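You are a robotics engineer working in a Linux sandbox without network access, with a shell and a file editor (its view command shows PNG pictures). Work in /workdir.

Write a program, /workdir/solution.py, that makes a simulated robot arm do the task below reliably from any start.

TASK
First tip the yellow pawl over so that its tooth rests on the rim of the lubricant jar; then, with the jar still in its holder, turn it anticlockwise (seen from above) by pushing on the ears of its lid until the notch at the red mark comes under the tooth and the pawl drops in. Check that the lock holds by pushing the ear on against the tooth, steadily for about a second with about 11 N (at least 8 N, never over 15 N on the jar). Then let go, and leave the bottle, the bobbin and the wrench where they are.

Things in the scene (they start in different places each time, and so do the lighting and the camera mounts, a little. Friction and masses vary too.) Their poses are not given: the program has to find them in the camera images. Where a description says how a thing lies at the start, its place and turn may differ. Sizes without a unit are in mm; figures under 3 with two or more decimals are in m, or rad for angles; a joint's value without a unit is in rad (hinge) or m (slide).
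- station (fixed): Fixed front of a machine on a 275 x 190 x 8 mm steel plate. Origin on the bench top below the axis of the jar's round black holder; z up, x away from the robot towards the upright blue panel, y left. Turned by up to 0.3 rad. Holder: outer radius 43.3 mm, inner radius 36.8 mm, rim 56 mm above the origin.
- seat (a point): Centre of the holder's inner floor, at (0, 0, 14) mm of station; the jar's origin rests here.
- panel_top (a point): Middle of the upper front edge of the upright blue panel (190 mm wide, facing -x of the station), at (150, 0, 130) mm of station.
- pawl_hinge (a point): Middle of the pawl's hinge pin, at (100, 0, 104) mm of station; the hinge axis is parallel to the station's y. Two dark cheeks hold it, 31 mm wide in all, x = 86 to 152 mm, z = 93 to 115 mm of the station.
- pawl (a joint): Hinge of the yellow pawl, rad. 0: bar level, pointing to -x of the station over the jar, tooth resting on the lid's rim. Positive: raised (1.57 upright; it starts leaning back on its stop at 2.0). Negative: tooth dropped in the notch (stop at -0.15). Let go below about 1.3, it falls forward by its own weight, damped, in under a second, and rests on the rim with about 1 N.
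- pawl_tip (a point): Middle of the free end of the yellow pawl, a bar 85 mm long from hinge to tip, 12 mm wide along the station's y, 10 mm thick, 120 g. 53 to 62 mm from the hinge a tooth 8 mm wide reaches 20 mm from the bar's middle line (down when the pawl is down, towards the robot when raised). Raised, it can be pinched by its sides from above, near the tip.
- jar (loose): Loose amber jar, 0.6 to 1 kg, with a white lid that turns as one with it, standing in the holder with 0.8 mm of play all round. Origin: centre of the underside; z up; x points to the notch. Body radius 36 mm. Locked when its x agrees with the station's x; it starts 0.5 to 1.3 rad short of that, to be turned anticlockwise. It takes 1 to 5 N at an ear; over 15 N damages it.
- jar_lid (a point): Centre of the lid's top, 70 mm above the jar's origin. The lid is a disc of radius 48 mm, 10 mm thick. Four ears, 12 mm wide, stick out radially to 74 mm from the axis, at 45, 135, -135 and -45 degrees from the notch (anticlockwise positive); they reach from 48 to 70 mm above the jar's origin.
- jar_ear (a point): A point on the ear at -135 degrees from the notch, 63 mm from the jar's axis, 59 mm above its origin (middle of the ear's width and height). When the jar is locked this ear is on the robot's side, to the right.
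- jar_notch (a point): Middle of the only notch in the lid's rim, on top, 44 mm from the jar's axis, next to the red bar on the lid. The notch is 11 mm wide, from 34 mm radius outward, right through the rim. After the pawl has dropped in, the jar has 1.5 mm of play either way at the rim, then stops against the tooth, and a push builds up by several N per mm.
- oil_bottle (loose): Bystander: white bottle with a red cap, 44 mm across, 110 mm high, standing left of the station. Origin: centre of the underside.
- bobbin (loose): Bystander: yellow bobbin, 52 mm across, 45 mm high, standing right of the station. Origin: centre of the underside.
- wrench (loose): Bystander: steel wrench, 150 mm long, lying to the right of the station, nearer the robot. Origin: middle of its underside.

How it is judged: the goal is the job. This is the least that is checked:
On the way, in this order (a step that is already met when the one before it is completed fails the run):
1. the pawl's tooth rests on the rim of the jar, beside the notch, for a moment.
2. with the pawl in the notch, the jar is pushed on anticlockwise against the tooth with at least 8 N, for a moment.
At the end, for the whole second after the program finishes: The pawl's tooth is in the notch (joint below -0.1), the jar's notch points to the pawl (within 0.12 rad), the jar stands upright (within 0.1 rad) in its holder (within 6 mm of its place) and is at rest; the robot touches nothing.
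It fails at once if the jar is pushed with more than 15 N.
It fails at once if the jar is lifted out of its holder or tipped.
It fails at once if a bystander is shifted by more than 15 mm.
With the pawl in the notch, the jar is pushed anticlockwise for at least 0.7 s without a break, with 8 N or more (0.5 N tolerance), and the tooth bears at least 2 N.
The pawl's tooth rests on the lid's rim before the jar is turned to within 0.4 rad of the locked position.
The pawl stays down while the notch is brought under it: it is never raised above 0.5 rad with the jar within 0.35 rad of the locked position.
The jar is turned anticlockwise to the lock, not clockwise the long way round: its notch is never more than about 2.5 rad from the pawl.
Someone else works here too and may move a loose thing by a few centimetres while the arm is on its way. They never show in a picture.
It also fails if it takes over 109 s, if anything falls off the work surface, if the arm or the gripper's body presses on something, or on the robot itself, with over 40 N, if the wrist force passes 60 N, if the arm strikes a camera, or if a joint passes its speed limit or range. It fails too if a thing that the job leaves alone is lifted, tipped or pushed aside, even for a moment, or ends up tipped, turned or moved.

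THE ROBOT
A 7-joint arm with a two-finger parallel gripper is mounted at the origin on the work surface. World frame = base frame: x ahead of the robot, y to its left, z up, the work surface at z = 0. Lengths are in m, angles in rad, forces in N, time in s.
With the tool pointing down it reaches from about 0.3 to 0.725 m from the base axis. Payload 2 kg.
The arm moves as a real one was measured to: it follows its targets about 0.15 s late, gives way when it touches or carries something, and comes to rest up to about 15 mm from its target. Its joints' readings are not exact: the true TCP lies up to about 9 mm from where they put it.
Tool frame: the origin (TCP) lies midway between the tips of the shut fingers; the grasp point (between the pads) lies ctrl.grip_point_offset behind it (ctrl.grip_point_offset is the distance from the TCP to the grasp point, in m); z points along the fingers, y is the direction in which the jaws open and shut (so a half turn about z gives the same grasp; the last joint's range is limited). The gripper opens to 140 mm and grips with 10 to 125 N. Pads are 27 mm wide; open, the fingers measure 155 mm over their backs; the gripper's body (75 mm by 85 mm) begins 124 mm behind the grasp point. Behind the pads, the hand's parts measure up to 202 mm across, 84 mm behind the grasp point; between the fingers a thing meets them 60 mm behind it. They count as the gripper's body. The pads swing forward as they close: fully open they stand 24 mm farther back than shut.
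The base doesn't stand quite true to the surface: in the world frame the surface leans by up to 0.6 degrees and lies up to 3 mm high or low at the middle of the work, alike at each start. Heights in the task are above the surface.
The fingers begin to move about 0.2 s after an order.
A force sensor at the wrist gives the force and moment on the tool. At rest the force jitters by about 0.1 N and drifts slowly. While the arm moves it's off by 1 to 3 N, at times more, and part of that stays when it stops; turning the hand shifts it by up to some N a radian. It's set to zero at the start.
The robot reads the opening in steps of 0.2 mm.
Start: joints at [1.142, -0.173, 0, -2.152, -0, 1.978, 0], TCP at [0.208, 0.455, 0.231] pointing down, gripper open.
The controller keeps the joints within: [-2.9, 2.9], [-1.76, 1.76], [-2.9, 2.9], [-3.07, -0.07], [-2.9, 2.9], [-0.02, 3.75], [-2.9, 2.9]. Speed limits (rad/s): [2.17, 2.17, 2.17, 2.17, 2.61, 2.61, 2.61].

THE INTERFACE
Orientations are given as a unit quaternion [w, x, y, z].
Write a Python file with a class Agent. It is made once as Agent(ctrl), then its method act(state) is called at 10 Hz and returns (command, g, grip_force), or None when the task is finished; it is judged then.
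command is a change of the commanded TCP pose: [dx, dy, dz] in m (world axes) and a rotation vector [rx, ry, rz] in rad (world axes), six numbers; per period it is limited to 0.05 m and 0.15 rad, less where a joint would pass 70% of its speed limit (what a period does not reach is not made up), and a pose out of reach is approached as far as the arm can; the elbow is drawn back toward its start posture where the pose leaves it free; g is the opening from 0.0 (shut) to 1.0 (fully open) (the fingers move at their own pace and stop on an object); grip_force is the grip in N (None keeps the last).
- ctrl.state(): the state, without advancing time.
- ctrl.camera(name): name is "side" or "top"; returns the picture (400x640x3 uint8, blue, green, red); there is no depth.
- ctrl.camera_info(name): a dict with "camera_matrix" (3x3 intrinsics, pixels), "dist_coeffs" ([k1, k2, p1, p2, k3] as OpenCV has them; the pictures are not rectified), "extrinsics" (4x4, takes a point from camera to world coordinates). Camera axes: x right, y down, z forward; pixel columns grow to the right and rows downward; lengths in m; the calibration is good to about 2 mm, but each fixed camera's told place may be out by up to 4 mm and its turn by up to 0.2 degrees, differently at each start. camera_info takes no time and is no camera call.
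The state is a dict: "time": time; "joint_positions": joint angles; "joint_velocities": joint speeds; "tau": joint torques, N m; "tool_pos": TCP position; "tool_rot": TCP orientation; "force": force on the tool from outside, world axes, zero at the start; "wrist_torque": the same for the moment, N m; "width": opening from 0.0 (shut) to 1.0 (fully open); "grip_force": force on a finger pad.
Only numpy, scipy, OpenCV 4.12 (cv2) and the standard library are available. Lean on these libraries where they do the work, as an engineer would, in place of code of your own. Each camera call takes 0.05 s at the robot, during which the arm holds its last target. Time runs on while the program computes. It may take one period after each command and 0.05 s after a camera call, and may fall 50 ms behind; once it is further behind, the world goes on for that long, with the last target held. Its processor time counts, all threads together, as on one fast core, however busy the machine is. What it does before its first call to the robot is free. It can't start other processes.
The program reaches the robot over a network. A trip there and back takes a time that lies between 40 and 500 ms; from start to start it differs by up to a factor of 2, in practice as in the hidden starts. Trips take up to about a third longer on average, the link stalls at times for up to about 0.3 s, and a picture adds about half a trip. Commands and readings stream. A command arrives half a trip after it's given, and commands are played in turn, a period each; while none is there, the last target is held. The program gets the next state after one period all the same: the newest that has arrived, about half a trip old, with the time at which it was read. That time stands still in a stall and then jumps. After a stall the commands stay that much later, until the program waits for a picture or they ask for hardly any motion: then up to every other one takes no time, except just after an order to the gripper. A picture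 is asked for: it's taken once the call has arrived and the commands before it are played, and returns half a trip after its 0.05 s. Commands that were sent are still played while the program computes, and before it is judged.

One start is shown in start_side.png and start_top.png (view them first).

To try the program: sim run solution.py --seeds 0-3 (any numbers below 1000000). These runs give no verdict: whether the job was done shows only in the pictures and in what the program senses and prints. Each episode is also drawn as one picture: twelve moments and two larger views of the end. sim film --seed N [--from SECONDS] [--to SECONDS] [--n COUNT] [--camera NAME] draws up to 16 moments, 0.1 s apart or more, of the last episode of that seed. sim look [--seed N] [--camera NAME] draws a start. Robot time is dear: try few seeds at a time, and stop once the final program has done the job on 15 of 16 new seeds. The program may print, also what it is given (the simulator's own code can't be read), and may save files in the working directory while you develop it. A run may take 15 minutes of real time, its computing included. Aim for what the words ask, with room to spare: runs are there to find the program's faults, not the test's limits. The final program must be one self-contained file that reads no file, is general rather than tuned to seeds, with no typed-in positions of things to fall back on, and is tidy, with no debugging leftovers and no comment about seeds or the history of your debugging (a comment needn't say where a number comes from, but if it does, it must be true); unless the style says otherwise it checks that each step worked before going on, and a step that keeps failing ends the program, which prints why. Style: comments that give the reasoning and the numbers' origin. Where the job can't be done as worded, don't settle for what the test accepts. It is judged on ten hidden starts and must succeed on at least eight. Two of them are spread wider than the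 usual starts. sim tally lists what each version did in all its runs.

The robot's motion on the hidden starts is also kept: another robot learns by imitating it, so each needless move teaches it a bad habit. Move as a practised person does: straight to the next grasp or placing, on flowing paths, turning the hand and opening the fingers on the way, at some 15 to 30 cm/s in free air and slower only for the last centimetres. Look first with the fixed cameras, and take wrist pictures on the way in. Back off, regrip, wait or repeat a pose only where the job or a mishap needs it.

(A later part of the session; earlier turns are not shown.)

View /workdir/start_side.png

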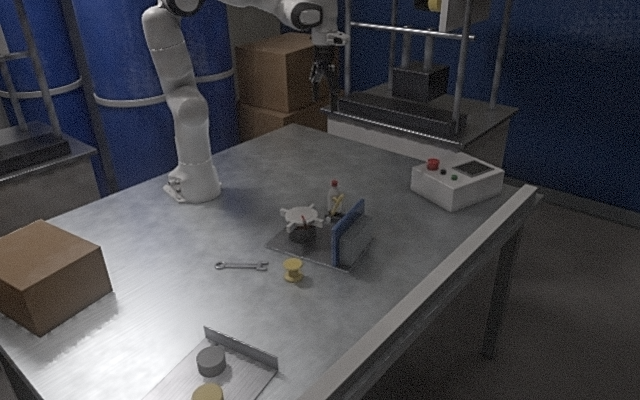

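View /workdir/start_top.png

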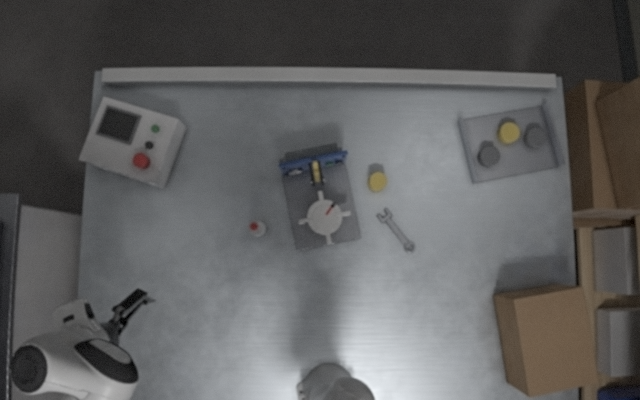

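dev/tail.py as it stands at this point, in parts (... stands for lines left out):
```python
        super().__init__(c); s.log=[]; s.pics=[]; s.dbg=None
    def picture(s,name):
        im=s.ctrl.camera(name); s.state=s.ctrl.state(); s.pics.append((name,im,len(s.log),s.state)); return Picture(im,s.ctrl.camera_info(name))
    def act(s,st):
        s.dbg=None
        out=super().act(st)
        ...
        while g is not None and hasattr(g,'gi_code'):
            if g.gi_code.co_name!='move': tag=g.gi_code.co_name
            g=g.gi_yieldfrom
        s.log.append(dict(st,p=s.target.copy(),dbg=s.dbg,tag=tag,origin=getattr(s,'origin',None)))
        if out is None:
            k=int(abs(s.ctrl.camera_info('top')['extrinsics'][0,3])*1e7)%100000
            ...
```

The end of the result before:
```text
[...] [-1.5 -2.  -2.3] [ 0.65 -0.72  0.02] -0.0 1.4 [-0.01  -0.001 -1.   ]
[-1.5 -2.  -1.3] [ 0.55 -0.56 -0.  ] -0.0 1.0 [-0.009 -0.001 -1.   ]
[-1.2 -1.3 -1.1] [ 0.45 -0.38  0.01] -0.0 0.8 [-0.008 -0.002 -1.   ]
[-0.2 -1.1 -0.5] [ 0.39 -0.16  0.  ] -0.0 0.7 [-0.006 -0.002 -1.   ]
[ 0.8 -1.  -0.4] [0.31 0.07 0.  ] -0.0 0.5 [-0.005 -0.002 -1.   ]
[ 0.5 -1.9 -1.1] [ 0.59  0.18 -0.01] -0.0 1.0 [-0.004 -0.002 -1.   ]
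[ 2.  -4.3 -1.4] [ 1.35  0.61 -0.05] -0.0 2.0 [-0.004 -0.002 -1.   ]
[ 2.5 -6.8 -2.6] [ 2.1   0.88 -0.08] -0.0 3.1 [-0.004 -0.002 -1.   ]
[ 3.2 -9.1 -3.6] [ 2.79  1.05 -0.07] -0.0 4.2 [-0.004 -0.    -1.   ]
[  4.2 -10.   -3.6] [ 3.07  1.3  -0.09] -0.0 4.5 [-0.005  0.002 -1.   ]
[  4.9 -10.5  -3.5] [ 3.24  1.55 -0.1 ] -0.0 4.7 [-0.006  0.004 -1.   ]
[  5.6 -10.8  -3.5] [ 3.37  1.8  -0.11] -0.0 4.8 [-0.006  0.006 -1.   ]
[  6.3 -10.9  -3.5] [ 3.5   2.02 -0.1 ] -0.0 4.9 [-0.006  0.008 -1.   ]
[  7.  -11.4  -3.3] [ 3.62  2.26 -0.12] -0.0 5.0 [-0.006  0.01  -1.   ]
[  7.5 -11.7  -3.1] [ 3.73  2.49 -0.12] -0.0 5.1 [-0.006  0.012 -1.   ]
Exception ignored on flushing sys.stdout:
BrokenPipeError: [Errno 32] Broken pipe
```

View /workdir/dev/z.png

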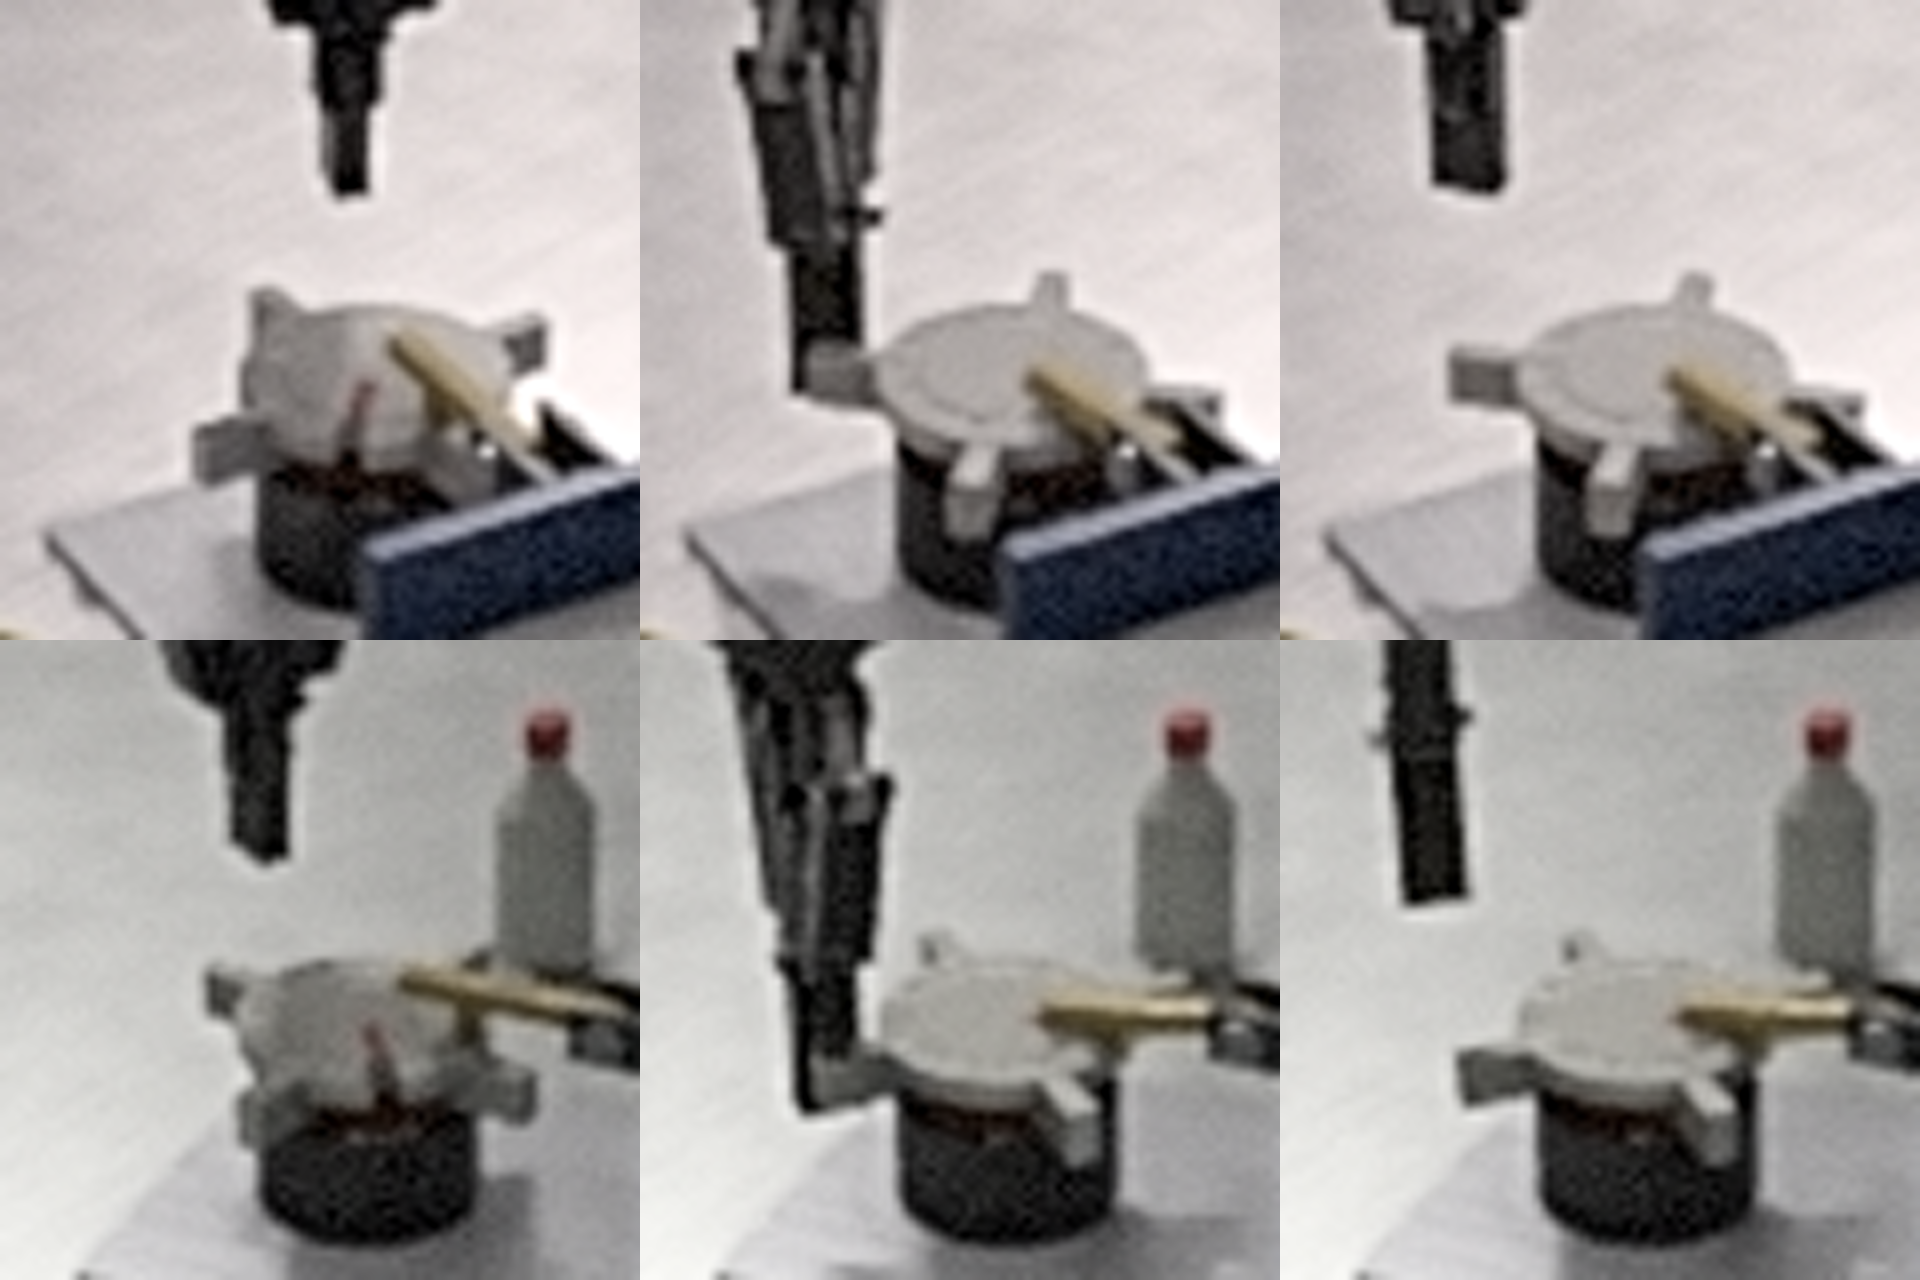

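```bash
cd /workdir; python3 - <<'E'
s=open('solution.py').read()
a=s.index('# The shut fingertips as'); b=s.index('class StepFailed')
s=s[:a]+'''# Half sizes of the shut fingertips along the tool's x and y: from the task
# (27 mm pads; 155 mm over the backs at 140 mm open), and as pictures show them.
PAD_HALF_SIZE = np.array([13.5, 7.5]) * MM
SEEN_HALF_SIZE = np.array([11, 6]) * MM

# The push. The hand trails the ear a little, so that only the finger's inner edge
# bears on it: laid flat, the finger snags on the ear's outer corner.
TRAIL = 0.2
# That edge runs 11 mm outside the rim and 15 mm inside the ear's end. Brushing the
# rim is felt and yielded to, missing the ear is not, hence the lean to the inside.
PUSH_RADIUS = 59 * MM
PUSH_Z = 58 * MM                    # the tips reach just below the ear (62 to 84 mm)
HOVER_Z = 115 * MM                  # 30 mm above the lid, in clear view of the side camera
LANDING_RADIUS = 68 * MM            # come down 20 mm clear of the rim ...
LANDING_LEAD = 0.38                 # ... and 25 mm short of the ear

TEST_FORCE = 11.0
TEST_BAND = 1.2                     # stays inside 8 to 15 N with the sensor about 2 N off
TEST_TIME = 0.8                     # as felt; the picture that follows makes it a good second
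STIFFNESS = 0.9 / MM                # target against ear, measured at about 0.7 N/mm and rounded up
LAG = 6                             # periods from a command to its reading, measured at 4 to 5

AIR_SPEED = 0.28
NEAR_SPEED = 0.08
TURN_SPEED = 0.04
# At this speed the notch's 3 mm of play takes 0.4 s to pass, so the pawl is
# right down before the notch's side can pinch it.
LOCK_SPEED = 0.01
ACCELERATION = 0.6
TURN_RATE = 1.1                     # the controller drops what exceeds 1.5 rad/s


'''+s[b:]
s=s.replace("half = TIP_HALF_WIDTH * abs(across @ x) + TIP_HALF_THICKNESS * abs(across @ y)","half = SEEN_HALF_SIZE @ np.abs([across @ x, across @ y])")
s=s.replace("min(TIP_HALF_WIDTH / (abs(toward @ x) + 1e-6), TIP_HALF_THICKNESS / (abs(toward @ y) + 1e-6))","min(SEEN_HALF_SIZE / (np.abs([toward @ x, toward @ y]) + 1e-6))")
s=s.replace('''def station_shift(side, origin, yaw, notch):
    """How many pixels from the top camera's estimate the side camera shows the station."""
    def score(shift):
        # From the side the lid may be lighter or darker than the bench behind it.
        return (side.yellow_bar(origin, yaw, PAWL_RAISED, shift) + side.red_bar(origin, notch, shift)
                + 0.3 * np.abs(side.lid_edge(origin, notch, shift)).mean())
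    return find_shift(score)
''','''def lid_from_side(side, origin, notch, shift):
    """How well the lid fits the side picture, where it may be lighter or darker than the bench."""
    return side.red_bar(origin, notch, shift) + 0.3 * np.abs(side.lid_edge(origin, notch, shift)).mean()


def station_shift(side, origin, yaw, notch):
    """How many pixels from the top camera's estimate the side camera shows the station."""
    return find_shift(lambda shift: side.yellow_bar(origin, yaw, PAWL_RAISED, shift)
                      + lid_from_side(side, origin, notch, shift))
''')
s=s.replace('''def flowing_path(poses, speeds):
    """One pose per period along a smooth curve, from rest to rest.
''','''def flowing_path(poses, speeds, end_speed=0.0):
    """One pose per period along a smooth curve, starting from rest.
''').replace("limit[[0, -1]] = 0","limit[[0, -1]] = 0, end_speed")
a=s.index('class Agent')
s=s[:a]+'''class Agent:
    """Runs `job`, a generator that yields the pose to command in each period."""

    def __init__(self, ctrl):
        self.ctrl = ctrl
        self.state = None
        self.target = None          # the pose last commanded
        self.seen_origin = None     # the station as the top camera gives it
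        self.origin = None          # the station as the arm's own readings must meet it
        self.yaw = None             # the station's x, which is the notch's direction when locked
        self.notch = None
        self.shift = None           # pixels from `seen_origin` to the station in the side picture
        self.steps = self.job()

    def act(self, state):
        self.state = state
        if self.target is None:
            x_axis = self.rotation().apply([1, 0, 0])
            self.target = np.r_[state["tool_pos"], np.arctan2(x_axis[1], x_axis[0]), 0.0]
        try:
            pose = next(self.steps)
        except StopIteration:
            return None
        except StepFailed as reason:
            print(f"Stopped: {reason}.")
            return None
        turn = tool_rotation(*pose[3:], self.yaw) * tool_rotation(*self.target[3:], self.yaw).inv()
        command = np.r_[pose[:3] - self.target[:3], turn.as_rotvec()]
        self.target = pose
        return command, 0.0, 40.0           # the fingers shut on the way in and stay shut

    def job(self):
        self.survey()

        for _ in range(ATTEMPTS):
            yield from self.sweep_pawl()
            pawl_on_rim = yield from self.look_from_hover()
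            if abs(pawl_on_rim) < 0.25:
                break
            print(f"The pawl stands at {pawl_on_rim:.2f} rad, not on the rim.")
        else:
            raise StepFailed("the pawl will not tip over")

        for attempt in range(ATTEMPTS):
            if attempt:
                yield from self.move((self.hover_pose(), NEAR_SPEED))
                yield from self.look_from_hover()
            fault = (yield from self.land()) or (yield from self.turn_and_push())
            # The pawl drops 0.15 rad into the notch; compared with itself it needs no calibration.
            if not fault and self.pawl_angle(self.picture("side")) > pawl_on_rim - 0.07:
                fault = "The jar stopped, but the pawl is not in the notch."
            yield from self.let_go()
            if not fault:
                print("The jar is locked and the lock holds.")
                return
            print(fault)
            self.update_notch(self.picture("side"))
        raise StepFailed("the jar will not lock")

    # ---- sensing

    def rotation(self):
        return Rotation.from_quat(np.roll(self.state["tool_rot"], -1))

    def picture(self, name):
        picture = Picture(self.ctrl.camera(name), self.ctrl.camera_info(name))
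        self.state = self.ctrl.state()
        return picture

    def survey(self):
        """Find the station and the notch while the arm is still out of the way."""
        for tries_left in reversed(range(ATTEMPTS)):
            try:
                self.seen_origin, self.yaw, self.notch = find_station(self.picture("top"))
                break
            except StepFailed:
                if not tries_left:
                    raise
        side = self.picture("side")
        self.shift = station_shift(side, self.seen_origin, self.yaw, self.notch)
        # The side camera's own calibration is worth about 1.8 pixels (5 mm).
        self.origin = self.seen_origin + displacement(side, self.seen_origin, self.shift, 1.8)

    def look_from_hover(self):
        """Measure the fingertips against the jar and check the notch; returns the pawl's angle."""
        for _ in range(3):                  # the arm is 0.15 s late: let it arrive
            yield self.target
        side = self.picture("side")
        position = self.state["tool_pos"]
        tips = fingertip_shift(side, position, self.rotation())
        if tips is not None:
            # With both in one picture its calibration cancels; only the fits' noise is left.
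            self.origin = self.seen_origin + displacement(side, position, self.shift - tips, 0.6)
        self.update_notch(side)
        return self.pawl_angle(side)

    def update_notch(self, side):
        """Follow the jar if it has clearly been turned since it was last seen."""
        def score(notch):
            return lid_from_side(side, self.seen_origin, notch, self.shift)

        notch = max(self.yaw + np.arange(-1.9, 0.4, 0.02), key=score)
        if abs(notch - self.notch) > 0.12 and score(notch) > score(self.notch) + 0.02:
            self.notch = notch

    def pawl_angle(self, side):
        return max(np.arange(-0.3, 2.1, 0.01),
                   key=lambda angle: side.yellow_bar(self.seen_origin, self.yaw, angle, self.shift))

    def finger_on_ear(self):
        """Where the finger is, as the `notch` and `radius` that `ear_pose` would need."""
        x, y, _ = self.state["tool_pos"] - self.origin
        along = np.sqrt(x * x + y * y - TCP_FROM_EAR[1] ** 2)
        notch = np.arctan2(y, x) - np.arctan2(TCP_FROM_EAR[1], along) - EAR_FROM_NOTCH
        return self.yaw + wrap(notch - self.yaw), along - TCP_FROM_EAR[0]

    # ---- moving

    def move(self, *legs, end_speed=0.0):
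        """The poses that flow from the present target through (pose, speed) pairs."""
        poses, speeds = zip(*legs)
        return flowing_path([self.target, *poses], [speeds[0], *speeds], end_speed)

    def ear_pose(self, notch, radius=PUSH_RADIUS, z=PUSH_Z):
        """The pose that touches the ear at `radius` when the notch points to `notch`."""
        ear = notch + EAR_FROM_NOTCH
        return np.r_[place(TCP_FROM_EAR + [radius, 0, z], self.origin, ear), ear - np.pi - TRAIL, 0.0]

    def hover_pose(self, z=HOVER_Z):
        return self.ear_pose(self.notch - LANDING_LEAD, LANDING_RADIUS, z)

    def sweep_pawl(self):
        """In one stroke: round behind the pawl, through it until it falls, and on to the ear."""
        # Behind the pawl can be past the arm's 0.725 m. Swinging the tips outward
        # about the wrist, some 0.35 m above them, gives the rest.
        reach = np.linalg.norm(place([175 * MM, 0, 0], self.origin, self.yaw)[:2])
        tilt = np.arcsin(np.clip((reach - 0.69) / 0.35, 0, 0.45))

        def pose(*point):
            # The finger's 27 mm back faces the pawl. Of the two headings that do
            # so, this one leaves the hand only a short turn to the ear.
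            return np.r_[place(np.array(point) * MM, self.origin, self.yaw), self.yaw - np.pi / 2, tilt]

        # The raised pawl ends at x = 140, z = 183 mm and the panel at z = 130 mm, so the tips
        # come in from the left 25 mm behind the one and 35 mm above the other. The pawl passes
        # 1.3 rad with the TCP at x = 95 mm; the stroke stays slow for 30 mm more.
        yield from self.move((pose(150, 110, 225), AIR_SPEED), (pose(182, 25, 195), 0.2),
                             (pose(175, 0, 166), 0.1), (pose(140, 0, 166), NEAR_SPEED),
                             (pose(100, 0, 168), NEAR_SPEED), (pose(65, 0, 170), NEAR_SPEED),
                             (self.hover_pose(165 * MM), AIR_SPEED), (self.hover_pose(), 0.15))

    def land(self):
        """Come down between two ears, curving into the turn. Returns what went wrong, if anything."""
        for pose in self.move((self.hover_pose(PUSH_Z), NEAR_SPEED),
                              (self.ear_pose(self.notch - LANDING_LEAD + 0.12), TURN_SPEED),
                              end_speed=TURN_SPEED):
            if np.linalg.norm(self.state["force"]) > 6:     # twice the sensor's error in motion
                return "The fingers met something on the way down."
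            yield pose
        return None

    def turn_and_push(self):
        """Push the ear round until the tooth stops it, and hold the test force.

        Returns what went wrong, if anything. The force is used as the sensor gives it:
        its offset depends on the hand's heading, and at the lock that is nearer to the
        heading at the start, where it was zeroed, than to the one at the landing.
        """
        # `travel` is the target's way along the push, 0 where the cameras put the lock.
        # Joint friction keeps the finger some 8 mm behind it, so even with the lock 10 mm
        # early the finger is slow by the time the notch comes under the tooth.
        slow_from = -6 * MM
        travel = [(self.notch - LANDING_LEAD + 0.12 - self.yaw) * PUSH_RADIUS] * LAG
        tangent = np.r_[unit(self.yaw + EAR_FROM_NOTCH + np.pi / 2), 0, 0]
        radius, z = PUSH_RADIUS, PUSH_Z
        last_time = held_since = None
        deadline = self.state["time"] + 20

        while self.state["time"] < deadline:
            now, force = self.state["time"], self.state["force"]
            notch, felt_radius = self.finger_on_ear()
            outward, forward, _ = place(np.eye(3), 0, notch + EAR_FROM_NOTCH)
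            push = -force @ forward
            # The 15 N limit is on the whole force, so much friction has to lower the push.
            load = max(push, np.linalg.norm(force) - 1.0)

            if notch > self.yaw + 0.35:
                return "The finger passed the lock without meeting the tooth."
            if push < TEST_FORCE - TEST_BAND or load > TEST_FORCE + TEST_BAND:
                held_since = None
            elif held_since is None:
                held_since = now
            elif now - held_since >= TEST_TIME:
                return None

            to_go = slow_from - travel[-1]
            step = np.clip(LOCK_SPEED + 2.5 * to_go, LOCK_SPEED, TURN_SPEED) * PERIOD
            if to_go < 0 or load > 7:       # turning alone takes at most 5 N
                # Count the force that the steps not yet felt will add, and close a third of the rest.
                unfelt = max(travel[-1], slow_from) - max(travel[-LAG], slow_from)
                step = min(step, ((TEST_FORCE - load) / STIFFNESS - unfelt) / 3)
                if load < TEST_FORCE:
                    step = max(step, 0)
            if now != last_time:
                # Yield to friction and to the rim, slowly enough to be stable with the lag.
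                radius += 0.1 * MM * (force @ outward)
                z += 0.1 * MM * force[2]
                # The arm rests up to 15 mm off its target, so steer it onto the circle, but
                # not under load: the finger sticks to the ear and would only be strained.
                if load < 6:
                    radius += 0.06 * (PUSH_RADIUS - felt_radius)
                    z += 0.06 * (PUSH_Z - z)
            elif to_go < 0:
                step = 0                    # the link has stalled: do not press on blind
            last_time = now
            travel.append(travel[-1] + step)

            # Past the lock the target runs straight on, square to the ear.
            yield (self.ear_pose(self.yaw + min(travel[-1], 0) / PUSH_RADIUS, radius, z)
                   + max(travel[-1], 0) * tangent)
        return "The push did not settle at the test force."

    def let_go(self):
        """Take the load off the ear before rising, lest friction lift the jar."""
        notch, radius = self.finger_on_ear()
        z = self.state["tool_pos"][2] - self.origin[2]
        yield from self.move((self.ear_pose(notch - 0.05, radius, z), 0.06),
                             (self.ear_pose(notch - 0.17, radius + 2 * MM, z), 0.06),
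                             (self.ear_pose(notch - 0.22, radius + 6 * MM, z + 15 * MM), 0.12),
                             (self.ear_pose(notch - 0.22, radius + 9 * MM, HOVER_Z + 15 * MM), 0.2))
'''
s=s.replace('''LID_EDGE, LID_NORMALS = lid_outline()
''','''LID_EDGE, LID_NORMALS = lid_outline()
# The TCP from the point of the ear's middle line that is being pushed (x outward, y forward).
TCP_FROM_EAR = place([PAD_HALF_SIZE[0], -PAD_HALF_SIZE[1], 0], [0, -EAR_HALF_WIDTH, 0], -TRAIL)
''')
s=s.replace('''def best_of(score, candidates):
    return max(candidates, key=score)


''','')
s=s.replace("best_of(lambda a: top.red_bar(origin, a), np.arange(-np.pi, np.pi, 0.05))","max(np.arange(-np.pi, np.pi, 0.05), key=lambda a: top.red_bar(origin, a))")
s=s.replace("best_of(edge_score, grid(PANEL_X + np.arange(6, 21, 2) * MM, yaw + np.arange(-0.09, 0.1, 0.03)))","max(grid(PANEL_X + np.arange(6, 21, 2) * MM, yaw + np.arange(-0.09, 0.1, 0.03)), key=edge_score)")
s=s.replace("best_of(score, grid(span, span))","max(grid(span, span), key=score)")
open('solution.py','w').write(s)

t=open('dev/tail.py').read()
t=t.replace("        s.log.append(","""        if tag=='turn_and_push':
            L=s.steps.gi_yieldfrom.gi_frame.f_locals
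            s.dbg=[(L['notch']-s.yaw)*59,L['travel'][-1]*1e3,L['push'],2*st['grip_force'],L['force']@L['outward'],L['force'][2],np.linalg.norm(L['force']),L['felt_radius']*1e3,L['radius']*1e3,(st['tool_pos'][2]-s.origin[2])*1e3,L['z']*1e3]
        s.log.append(""")
t=t.replace("    def act(s,st):","""    def pawl_angle(s,side):
        a=super().pawl_angle(side); print('pawl %.2f (%.2f) origin'%(a,side.yellow_bar(s.seen_origin,s.yaw,a,s.shift)),s.seen_origin.round(3),((s.origin-s.seen_origin)*1e3).round(1),'yaw %.2f notch %.2f'%(s.yaw,s.notch-s.yaw)); return a
    def job(s):
        yield from super().job()
        for _ in range(8): yield s.target
        D=np.array([l['dbg'] for l in s.log if l['dbg'] is not None])
        print('lock at %.1f cmd %.1f hold push %.1f pad %.1f rad %.1f z %.1f r %.1f | max F %.1f, turning max %.1f | t>8 %.1f | rest'%(*D[-1,:2],*D[-5:,2:6].mean(0),D[-1,7],D[:,6].max(),D[D[:,0]<D[-1,0]-4,6].max(),(D[:,2]>8).sum()*.1),s.state['force'].round(1))
    def act(s,st):""")
open('dev/tail.py','w').write(t)
E
cat solution.py dev/tail.py > dev/run.py; sim run dev/run.py --seeds 0-2;  python3 dev/show.py dev/r60560.pkl 1 58
```

```text
seed 0: stopped at 8.50 s: the program stopped with an error, or used up its computing time (8.5 s, 0.28 s of it while the program computed)
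  peaks (forces smoothed over 0.04 s; joint_speed as a share of its limit): {'wrist_N': 2.74, 'joint_speed': 0.37}
  printed:
    Traceback (most recent call last):
      File "/workdir/dev/run.py", line 572, in act
        s.dbg=[(L['notch']-s.yaw)*59,L['travel'][-1]*1e3,L['push'],2*st['grip_force'],L['force']@L['outward'],L['force'][2],np.linalg.norm(L['force']),L['felt_radius']*1e3,L['radius']*1e3,(st['tool_pos'][2]-s.origin[2])*1e3,L['z']*1e3]
                ~^^^^^^^^^
    KeyError: "local variable ''notch'' is not defined"
    pawl -0.01 (0.24) origin [ 0.573 -0.03   0.   ] [-3.7 -3.6 -0.1] yaw -0.28 notch -0.72
seed 1: stopped at 7.70 s: the program stopped with an error, or used up its computing time (7.7 s, 0.34 s of it while the program computed)
  peaks (forces smoothed over 0.04 s; joint_speed as a share of its limit): {'wrist_N': 2.51, 'joint_speed': 0.34}
  printed:
    Traceback (most recent call last):
      File "/workdir/dev/run.py", line 572, in act
        s.dbg=[(L['notch']-s.yaw)*59,L['travel'][-1]*1e3,L['push'],2*st['grip_force'],L['force']@L['outward'],L['force'][2],np.linalg.norm(L['force']),L['felt_radius']*1e3,L['radius']*1e3,(st['tool_pos'][2]-s.origin[2])*1e3,L['z']*1e3]
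                ~^^^^^^^^^
    KeyError: "local variable ''notch'' is not defined"
    pawl -0.02 (0.24) origin [0.53  0.069 0.   ] [ 3.  -1.9 -4. ] yaw 0.26 notch -0.97
seed 2: stopped at 8.12 s: the program stopped with an error, or used up its computing time (8.12 s, 0.26 s of it while the program computed)
  peaks (forces smoothed over 0.04 s; joint_speed as a share of its limit): {'wrist_N': 1.7, 'joint_speed': 0.28}
  printed:
    Traceback (most recent call last):
      File "/workdir/dev/run.py", line 572, in act
        s.dbg=[(L['notch']-s.yaw)*59,L['travel'][-1]*1e3,L['push'],2*st['grip_force'],L['force']@L['outward'],L['force'][2],np.linalg.norm(L['force']),L['felt_radius']*1e3,L['radius']*1e3,(st['tool_pos'][2]-s.origin[2])*1e3,L['z']*1e3]
                ~^^^^^^^^^
    KeyError: "local variable ''notch'' is not defined"
    pawl -0.04 (0.27) origin [ 0.505 -0.006  0.   ] [  7.5 -11.  -14.7] yaw -0.24 notch -1.26
seed 0 drawn, picture: /workdir/pics/film_22_0.png
seed 1 drawn, picture: /workdir/pics/film_22_1.png
seed 2 drawn, picture: /workdir/pics/film_22_2.png
3 run
58 turn_jar  6.82 [-66.0  53.0 101.8] [-71.0  56.9 116.9] [ -0.3   0.0] F [ -0.2   0.3  -0.0]
59 turn_jar  6.92 [-65.5  52.3  94.6] [-70.9  57.0 116.8] [ -0.3   0.0] F [ -0.3   0.5   0.3]
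60 turn_jar  7.01 [-64.9  51.4  87.5] [-71.3  57.0 115.1] [ -0.3   0.0] F [ -0.4   0.1   0.7]
61 turn_jar  7.12 [-64.2  50.3  80.7] [-72.6  57.0 109.4] [ -0.2   0.0] F [ -1.3   1.3   1.1]
62 turn_jar  7.22 [-63.3  48.7  74.3] [-73.2  56.8 101.7] [ -0.2   0.0] F [ -0.5   0.4  -0.4]
63 turn_jar  7.31 [-62.2  46.4  68.5] [-72.8  56.2  94.3] [ -0.2   0.0] F [ -1.2  -0.2   0.2]
64 turn_jar  7.42 [-60.5  42.9  64.6] [-71.8  54.7  86.2] [ -0.2   0.0] F [ -0.7   0.1  -0.3]
65 turn_jar  7.51 [-59.4  40.6  64.0] [-70.8  53.1  80.3] [ -0.2   0.0] F [ -0.6  -0.4   0.5]
66  7.62 [-88.6 -83.4  -0.2   0.7  -0.8  -1.1  -0.8  85.0  74.1]
67  7.72 [-87.3 -80.4   0.1  -0.0   0.3  -2.0  -1.2  82.3  69.1]
68  7.82 [-85.5 -77.4  -0.1   0.8   0.6  -2.7  -1.3  79.8  65.4]
69  7.92 [-83.6 -74.4  -0.6   0.7   0.1  -3.3  -1.3  78.0  64.1]
70  8.01 [-81.7 -71.4   0.4   0.6   0.3  -3.7  -1.3  76.6  64.1]
71  8.12 [-79.2 -68.4   0.3   0.0   0.2  -4.1  -1.4  75.4  64.1]
72  8.22 [-76.8 -65.4   0.6   0.0  -1.1  -4.3  -1.4  74.3  64.1]
73  8.31 [-74.6 -62.4   0.4   0.7   0.1  -4.5  -1.4  73.4  64.1]
74  8.42 [-72.0 -59.4   0.1  -0.0   0.5  -4.7  -1.4  72.5  64.1]
75  8.52 [-69.5 -56.4   0.2   0.5  -0.2  -4.7  -1.4  71.8  64.1]
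76  8.62 [-66.9 -53.4   0.6  -0.1  -0.7  -4.7  -1.4  71.2  64.1]
77  8.71 [-64.6 -50.4   0.7   0.8   0.2  -4.7  -1.4  70.9  64.0]
78  8.82 [-62.7 -47.4   1.3   2.5   3.1  -4.7  -1.4  71.0  63.7]
79  8.92 [-61.0 -44.4   3.1   5.5   5.7  -4.7  -1.3  71.1  63.5]
80  9.02 [-59.0 -41.4   2.8   6.6   7.6  -4.8  -1.3  71.2  63.4]
81  9.11 [-56.7 -38.4   2.8   6.4   7.6  -4.8  -1.2  71.4  63.4]
82  9.22 [-53.4 -35.4   3.4   6.3   8.7  -4.8  -1.2  71.6  63.4]
83  9.31 [-50.6 -32.4   3.6   6.4   8.0  -4.9  -1.1  71.8  63.4]
84  9.41 [-47.6 -29.4   3.9   6.8   7.6  -5.0  -1.1  72.0  63.4]
85  9.52 [-44.5 -26.4   3.3   5.7   7.8  -5.1  -1.0  72.4  63.4]
86  9.61 [-41.9 -23.4   2.8   4.2   6.2  -5.2  -1.0  72.8  63.5]
87  9.72 [-38.8 -20.4   1.6   2.4   3.1  -5.4  -1.0  73.2  63.7]
88  9.82 [-36.1 -17.4   0.7   0.8   1.3  -5.6  -1.0  73.5  64.0]
89  9.92 [-33.6 -14.4   1.2   0.6  -0.2  -5.8  -1.0  73.5  64.5]
90 10.02 [-31.1 -11.4   1.6   1.1   0.3  -6.0  -1.1  73.3  64.7]
91 10.11 [-28.8 -10.9   1.4   2.1   1.6  -6.2  -1.1  73.4  64.7]
92 10.21 [-26.0 -10.4   1.0   2.6   1.6  -6.4  -1.2  73.5  64.7]
93 10.31 [-23.3  -9.9   0.7   2.8   1.8  -6.6  -1.2  73.5  64.6]
94 10.41 [-20.9  -9.4   1.4   3.8   2.1  -6.8  -1.3  73.6  64.6]
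95 10.51 [-19.8  -8.9   1.5   3.5   2.5  -7.0  -1.3  73.6  64.5]
96 10.61 [-19.5  -8.4   2.0   4.0   2.5  -7.2  -1.4  73.6  64.5]
97 10.72 [-19.3  -7.9   2.2   4.5   2.7  -7.4  -1.4  73.7  64.5]
98 10.82 [-18.8  -7.4   2.4   4.0   2.6  -7.6  -1.4  73.7  64.5]
99 10.91 [-18.2  -6.9   2.3   4.3   3.2  -7.9  -1.5  73.7  64.5]
100 11.01 [-17.5  -6.4   2.4   4.8   3.1  -8.1  -1.5  73.7  64.5]
101 11.12 [-16.9  -5.9   2.2   4.6   2.9  -8.3  -1.6  73.7  64.5]
102 11.21 [-16.5  -5.4   2.5   5.4   3.7  -8.5  -1.6  73.6  64.4]
103 11.31 [-16.2  -4.9   2.8   5.6   3.7  -8.7  -1.6  73.6  64.4]
104 11.42 [-15.7  -4.4   2.5   5.4   3.3  -8.9  -1.7  73.6  64.4]
105 11.52 [-15.3  -3.9   2.3   6.0   3.8  -9.1  -1.7  73.6  64.4]
106 11.62 [-14.9  -3.4   3.2   6.6   4.0  -9.3  -1.7  73.6  64.4]
107 11.72 [-14.5  -2.9   2.6   6.6   3.9  -9.5  -1.8  73.6  64.4]
108 11.81 [-14.1  -2.4   3.3   7.0   4.3  -9.8  -1.8  73.6  64.4]
109 11.91 [-13.7  -1.9   3.2   7.0   4.7 -10.0  -1.8  73.6  64.4]
110 12.02 [-13.3  -1.4  -0.0   3.1   0.7 -10.2  -1.8  73.5  64.4]
111 12.12 [-12.8  -0.9   1.0   1.1   0.2 -10.1  -1.9  70.4  64.6]
112 12.22 [-12.4  -0.4   1.4   1.8   2.2  -9.9  -1.9  68.0  64.1]
113 12.31 [-11.5   0.1   1.6   2.8   2.8  -9.6  -1.9  67.6  63.9]
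114 12.42 [-10.4   0.6   1.1   2.2   1.4  -9.3  -1.9  67.6  64.0]
115 12.52 [ -9.9   1.1   1.8   2.4   2.7  -9.1  -1.9  67.6  63.9]
116 12.61 [ -9.4   1.6   1.5   1.6   1.5  -8.8  -1.9  67.7  64.0]
117 12.71 [ -8.9   2.1   1.4   2.0   2.0  -8.5  -1.9  67.7  64.0]
118 12.81 [ -8.3   2.6   1.5   1.7   1.2  -8.3  -1.9  67.7  64.0]
119 12.91 [ -7.6   3.1   1.0   1.5   1.2  -8.0  -1.9  67.7  64.0]
120 13.02 [ -6.9   3.6   1.0   1.9   1.3  -7.7  -1.9  67.7  64.0]
121 13.11 [ -6.4   4.1   1.3   1.3   1.3  -7.5  -1.9  67.7  64.0]
122 13.22 [ -5.7   4.6   0.9   1.4   1.4  -7.2  -1.9  67.7  64.0]
123 13.31 [ -5.1   5.1   1.0   0.9   1.1  -7.0  -1.9  67.7  64.0]
124 13.41 [ -4.5   5.6   0.9   1.3   1.0  -6.7  -1.9  67.7  64.0]
125 13.52 [ -3.9   6.1   1.0   0.7   1.2  -6.4  -1.9  67.6  64.0]
126 13.62 [ -3.2   6.6   1.0   0.9   0.8  -6.1  -1.9  67.6  64.0]
127 13.72 [ -2.6   7.1   1.1   0.8   0.6  -5.9  -1.9  67.6  64.0]
128 13.81 [ -2.1   7.6   0.6   0.5   0.5  -5.6  -1.9  67.6  64.0]
129 13.91 [ -1.5   8.1   0.9   0.4   0.4  -5.3  -1.9  67.6  64.0]
130 14.02 [ -0.8   8.6   0.8   0.3   0.3  -5.1  -1.9  67.6  64.0]
131 14.11 [ -0.3   9.1   0.8   0.2   0.7  -4.8  -1.9  67.6  64.0]
132 14.22 [  0.4   9.6   0.7  -0.1   0.6  -4.5  -1.9  67.6  64.0]
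133 14.32 [  1.0  10.1   0.7  -0.1   0.4  -4.3  -1.9  67.6  64.0]
134 14.41 [  1.7  10.6   0.8  -0.3   0.3  -4.0  -1.9  67.7  64.1]
135 14.51 [  2.4  11.1   0.8  -0.5   0.0  -3.7  -1.9  67.6  64.1]
136 14.61 [  2.9  11.6   0.6  -0.7   0.3  -3.5  -1.9  67.6  64.0]
137 14.71 [  3.4  12.1   0.6  -0.9   0.2  -3.2  -1.9  67.7  64.0]
138 14.81 [  4.0  12.6   0.5  -0.8   0.1  -2.9  -1.9  67.7  64.0]
139 14.92 [  4.5  13.1   0.9  -1.2   0.3  -2.7  -1.9  67.7  64.0]
140 15.02 [  5.1  13.6   0.5  -0.6   0.4  -2.4  -1.9  67.8  64.1]
141 15.11 [  5.6  14.1   0.9  -0.8   0.5  -2.2  -1.9  67.9  64.1]
142 15.21 [  5.6  14.6   1.5  -0.6   1.0  -1.9  -1.9  67.8  64.0]
143 15.32 [  5.7  15.1   1.8  -1.4   0.6  -1.6  -1.9  67.9  64.0]
144 15.41 [  5.8  15.6   2.0  -1.5   0.9  -1.4  -2.0  67.9  64.0]
145 15.51 [  5.9  16.1   2.5  -1.7   1.1  -1.2  -2.0  67.9  64.0]
146 15.61 [  6.0  16.6   2.9  -1.9   1.1  -0.9  -2.0  67.9  64.0]
147 15.71 [  6.0  17.1   3.5  -2.0   1.2  -0.7  -2.0  68.0  64.0]
148 15.81 [  6.1  17.6   3.7  -2.4   1.3  -0.4  -2.0  68.0  64.0]
149 15.91 [  6.2  18.1   4.3  -2.5   1.4  -0.2  -2.0  68.0  64.0]
150 16.02 [  6.3  18.6   4.7  -2.5   1.8   0.1  -1.9  68.0  64.0]
151 16.11 [  6.4  19.1   5.0  -2.4   1.9   0.3  -1.9  68.0  64.0]
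152 16.21 [  6.6  19.6   5.4  -2.7   2.0   0.5  -1.9  68.1  64.0]
153 16.31 [  6.7  20.1   5.8  -3.1   2.3   0.8  -1.9  68.1  64.0]
154 16.41 [  6.7  20.5   6.2  -3.1   2.5   1.0  -1.9  68.1  63.9]
155 16.51 [  6.8  21.0   6.6  -3.2   2.5   1.2  -1.9  68.1  63.9]
156 16.62 [  6.9  21.4   7.0  -3.8   2.8   1.5  -1.9  68.1  63.9]
157 16.71 [  6.9  21.7   7.4  -3.8   2.9   1.7  -1.9  68.1  63.9]
158 16.82 [  7.0  22.1   7.9  -3.8   3.3   1.9  -1.9  68.1  63.9]
159 16.92 [  7.0  22.4   7.8  -3.9   3.3   2.2  -1.9  68.1  63.9]
160 17.02 [  7.1  22.6   8.3  -4.0   3.5   2.4  -1.9  68.1  63.9]
161 17.11 [  7.1  22.9   8.5  -4.2   3.5   2.6  -1.9  68.1  63.9]
162 17.22 [  7.1  23.1   8.7  -4.4   3.4   2.8  -1.9  68.1  63.9]
163 17.32 [  7.1  23.3   8.8  -4.6   3.5   3.1  -1.9  68.1  63.9]
164 17.41 [  7.1  23.6   8.9  -4.7   3.4   3.3  -1.9  68.1  63.9]
165 17.51 [  7.1  23.8   8.9  -4.8   3.4   3.5  -1.9  68.1  63.9]
166 17.62 [  7.1  24.0   9.1  -5.1   3.5   3.8  -1.9  68.1  63.9]
167 17.71 [  7.1  24.1   9.1  -5.3   3.4   4.0  -1.9  68.2  63.9]
168 17.81 [  7.1  24.3   9.2  -5.4   3.6   4.2  -1.9  68.2  63.9]
169 17.92 [  7.2  24.5   9.2  -5.7   3.4   4.4  -1.8  68.2  63.9]
170 18.02 [  7.2  24.7   9.5  -5.7   3.5   4.7  -1.8  68.2  63.9]
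171 18.12 [  7.2  24.8   9.4  -5.8   3.5   4.9  -1.8  68.2  63.9]
172 18.21 [  7.2  25.0   9.6  -5.9   3.5   5.1  -1.8  68.2  63.9]
173 18.32 [  7.2  25.1   9.6  -6.0   3.5   5.3  -1.8  68.2  63.9]
174 18.42 [  7.2  25.2   9.7  -6.1   3.6   5.6  -1.8  68.2  63.9]
175 18.52 [  7.2  25.4   9.8  -6.3   3.6   5.8  -1.8  68.2  63.9]
176 18.62 [  7.2  25.5   9.7  -6.5   3.6   6.0  -1.8  68.2  63.9]
177 18.72 [  7.2  25.6   9.7  -6.5   3.5   6.2  -1.8  68.2  63.9]
178 18.82 [  7.2  25.7   9.8  -6.6   3.5   6.5  -1.8  68.2  63.9]
179 18.91 [  7.2  25.9   9.7  -6.7   3.4   6.7  -1.8  68.2  63.9]
180 19.02 [  7.2  26.0   9.8  -6.8   3.5   6.9  -1.8  68.2  63.9]
181 19.12 [  7.2  26.1   9.9  -6.9   3.4   7.1  -1.8  68.2  63.9]
182 19.22 [  7.2  26.2   9.8  -6.9   3.5   7.3  -1.8  68.2  63.9]
183 19.32 [  7.2  26.3   9.7  -7.2   3.3   7.6  -1.8  68.3  63.9]
184 19.41 [  7.2  26.5   9.8  -7.3   3.5   7.8  -1.8  68.3  63.9]
185 19.51 [  7.2  26.6   9.9  -7.4   3.5   8.0  -1.7  68.3  63.9]
186 19.62 [  7.2  26.7  10.0  -7.5   3.4   8.2  -1.7  68.3  63.9]
187 19.71 [  7.2  26.8  10.1  -7.6   3.4   8.4  -1.7  68.3  63.9]
188 19.82 [  7.2  26.9  10.1  -7.7   3.3   8.7  -1.7  68.3  63.9]
189 19.91 [  7.2  26.9  10.1  -7.8   3.3   8.9  -1.7  68.3  63.9]
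190 20.01 [  7.2  27.0  10.2  -8.0   3.3   9.1  -1.7  68.3  63.9]
191 20.11 [  7.2  27.1  10.3  -8.1   3.3   9.3  -1.7  68.3  63.9]
192 20.22 [  7.2  27.2  10.4  -8.3   3.2   9.5  -1.7  68.3  63.9]
193 20.32 [  7.2  27.2  10.3  -8.2   3.0   9.8  -1.7  68.3  63.9]
194 20.42 [  7.3  27.3  10.3  -8.7   3.0  10.0  -1.7  68.3  63.9]
195 20.51 [  7.3  27.4  10.3  -8.7   3.1  10.2  -1.7  68.3  63.9]
196 20.62 [  7.3  27.4  10.4  -8.6   3.1  10.4  -1.7  68.3  63.9]
197 20.72 [  7.3  27.5  10.4  -8.7   3.1  10.6  -1.7  68.3  63.9]
198 20.81 [  7.3  27.6  10.4  -8.8   3.2  10.8  -1.7  68.3  63.9]
199 20.92 [  7.3  27.6  10.6  -8.8   3.2  11.0  -1.6  68.3  63.9]
200 21.02 [  7.3  27.7  10.5  -9.0   3.3  11.3  -1.6  68.3  63.9]
201 21.10 [  7.3  27.7  10.5  -9.0   3.3  11.5  -1.6  68.3  63.9]
202 21.21 [  7.3  27.8  10.5  -9.3   3.3  11.7  -1.6  68.3  63.9]
203 21.32 [  7.3  27.8  10.6  -9.3   3.4  11.9  -1.6  68.3  63.9]
204 21.41 [  7.3  27.8  10.6  -9.6   3.3  12.1  -1.6  68.4  63.9]
205 21.51 [  7.3  27.8  10.8  -9.6   3.5  12.3  -1.6  68.4  63.9]
206 21.62 [  7.3  27.9  10.8  -9.8   3.5  12.5  -1.6  68.4  63.9]
207 21.72 [  7.3  27.9  10.8  -9.9   3.6  12.7  -1.6  68.4  63.9]
208 21.81 [  7.3  27.9  10.8 -10.0   3.7  12.9  -1.6  68.4  63.9]
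209 21.92 [  7.4  27.9  11.0 -10.2   4.0  13.1  -1.6  68.5  63.9]
210 22.01 [  7.4  27.9  11.0 -10.2   3.8  13.3  -1.6  68.5  63.9]
211 22.12 [  7.4  27.9  11.1 -10.4   3.9  13.5  -1.6  68.5  63.9]
212 turn_jar 22.43 [-51.0 -64.9  62.7] [-52.1 -45.9  63.9] [  1.0   0.0] F [ -6.1  14.3   4.0]
213 turn_jar 22.54 [-52.6 -61.3  62.8] [-52.1 -45.9  63.9] [  1.0   0.0] F [ -6.0  14.3   4.2]
214 turn_jar 22.63 [-54.3 -57.7  63.1] [-52.2 -45.8  63.9] [  1.0   0.0] F [ -5.9  13.0   4.2]
215 turn_jar 22.74 [-56.1 -54.1  63.4] [-52.2 -45.6  63.9] [  1.0   0.0] F [ -5.3  10.9   4.3]
216 turn_jar 22.83 [-58.0 -50.5  63.8] [-52.2 -45.3  63.8] [  0.9   0.0] F [ -4.6   9.2   5.0]
217 turn_jar 22.93 [-60.0 -47.0  64.5] [-52.2 -44.9  63.8] [  0.9   0.0] F [ -3.8   7.4   6.1]
218 turn_jar 23.03 [-62.2 -43.4  65.7] [-52.3 -44.5  63.7] [  0.9   0.0] F [ -3.0   5.3   5.7]
219 turn_jar 23.13 [-64.6 -40.0  67.6] [-52.8 -43.9  63.6] [  0.9   0.0] F [ -0.4   3.0   2.7]
220 turn_jar 23.23 [-67.1 -37.0  70.6] [-53.6 -43.0  63.4] [  0.9   0.0] F [  0.7   0.9   2.1]
221 turn_jar 23.33 [-69.6 -34.7  75.0] [-56.6 -41.7  62.2] [  0.8   0.0] F [ -0.7   0.2   0.2]
222 turn_jar 23.43 [-71.7 -33.2  80.8] [-59.8 -39.4  61.4] [  0.8   0.0] F [  0.2   0.4  -0.4]
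223 turn_jar 23.54 [-73.5 -32.4  87.8] [-61.3 -36.2  63.2] [  0.8   0.0] F [  0.1   0.5  -0.6]
224 turn_jar 23.63 [-75.0 -32.0  95.9] [-61.7 -33.9  66.5] [  0.8   0.0] F [ -0.5  -0.1  -0.3]
225 turn_jar 23.73 [-76.4 -32.0 105.4] [-61.7 -32.5  71.6] [  0.8   0.0] F [ -0.6  -0.0  -0.7]
226 turn_jar 23.84 [-77.5 -32.3 116.2] [-62.7 -31.7  78.4] [  0.8   0.0] F [ -0.1  -0.3  -0.1]
227 turn_jar 23.94 [-78.5 -32.7 128.4] [-64.1 -31.3  86.1] [  0.8   0.0] F [  0.5   0.4  -0.1]
228 turn_jar 24.04 [-79.1 -32.9 137.1] [-65.7 -30.8  94.8] [  0.8   0.0] F [  0.5   0.6  -0.3]
229 turn_jar 24.14 [-79.2 -33.0 140.0] [-67.5 -30.3 104.3] [  0.8   0.0] F [ -0.8   0.7   0.3]
230 turn_jar 24.23 [-79.2 -33.0 140.0] [-69.0 -29.9 114.5] [  0.8   0.0] F [ -0.5   0.3  -0.0]
231 turn_jar 24.34 [-79.2 -33.0 140.0] [-69.8 -29.5 127.5] [  0.8   0.0] F [  0.6  -1.7   0.7]
232 turn_jar 24.43 [-79.2 -33.0 140.0] [-70.7 -29.2 135.5] [  0.8   0.0] F [ -0.2  -0.4   1.1]
233 turn_jar 24.54 [-79.2 -33.0 140.0] [-72.0 -28.9 138.6] [  0.8   0.0] F [  0.1  -0.1   0.4]
234 turn_jar 24.63 [-79.2 -33.0 140.0] [-72.7 -28.7 138.4] [  0.8   0.0] F [  0.1   0.2  -0.3]
235 turn_jar 24.74 [-79.2 -33.0 140.0] [-73.0 -28.7 138.4] [  0.8   0.0] F [  0.3   0.2   0.2]
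236 turn_jar 24.84 [-79.2 -33.0 140.0] [-73.0 -28.6 138.4] [  0.8   0.0] F [  0.0   0.2   0.2]
237 turn_jar 24.94 [-79.2 -33.0 140.0] [-73.0 -28.6 138.4] [  0.8   0.0] F [  0.2   0.1   0.1]
238 job 25.04 [-79.2 -33.0 140.0] [-73.0 -28.6 138.4] [  0.8   0.0] F [  0.1   0.1   0.2]
```

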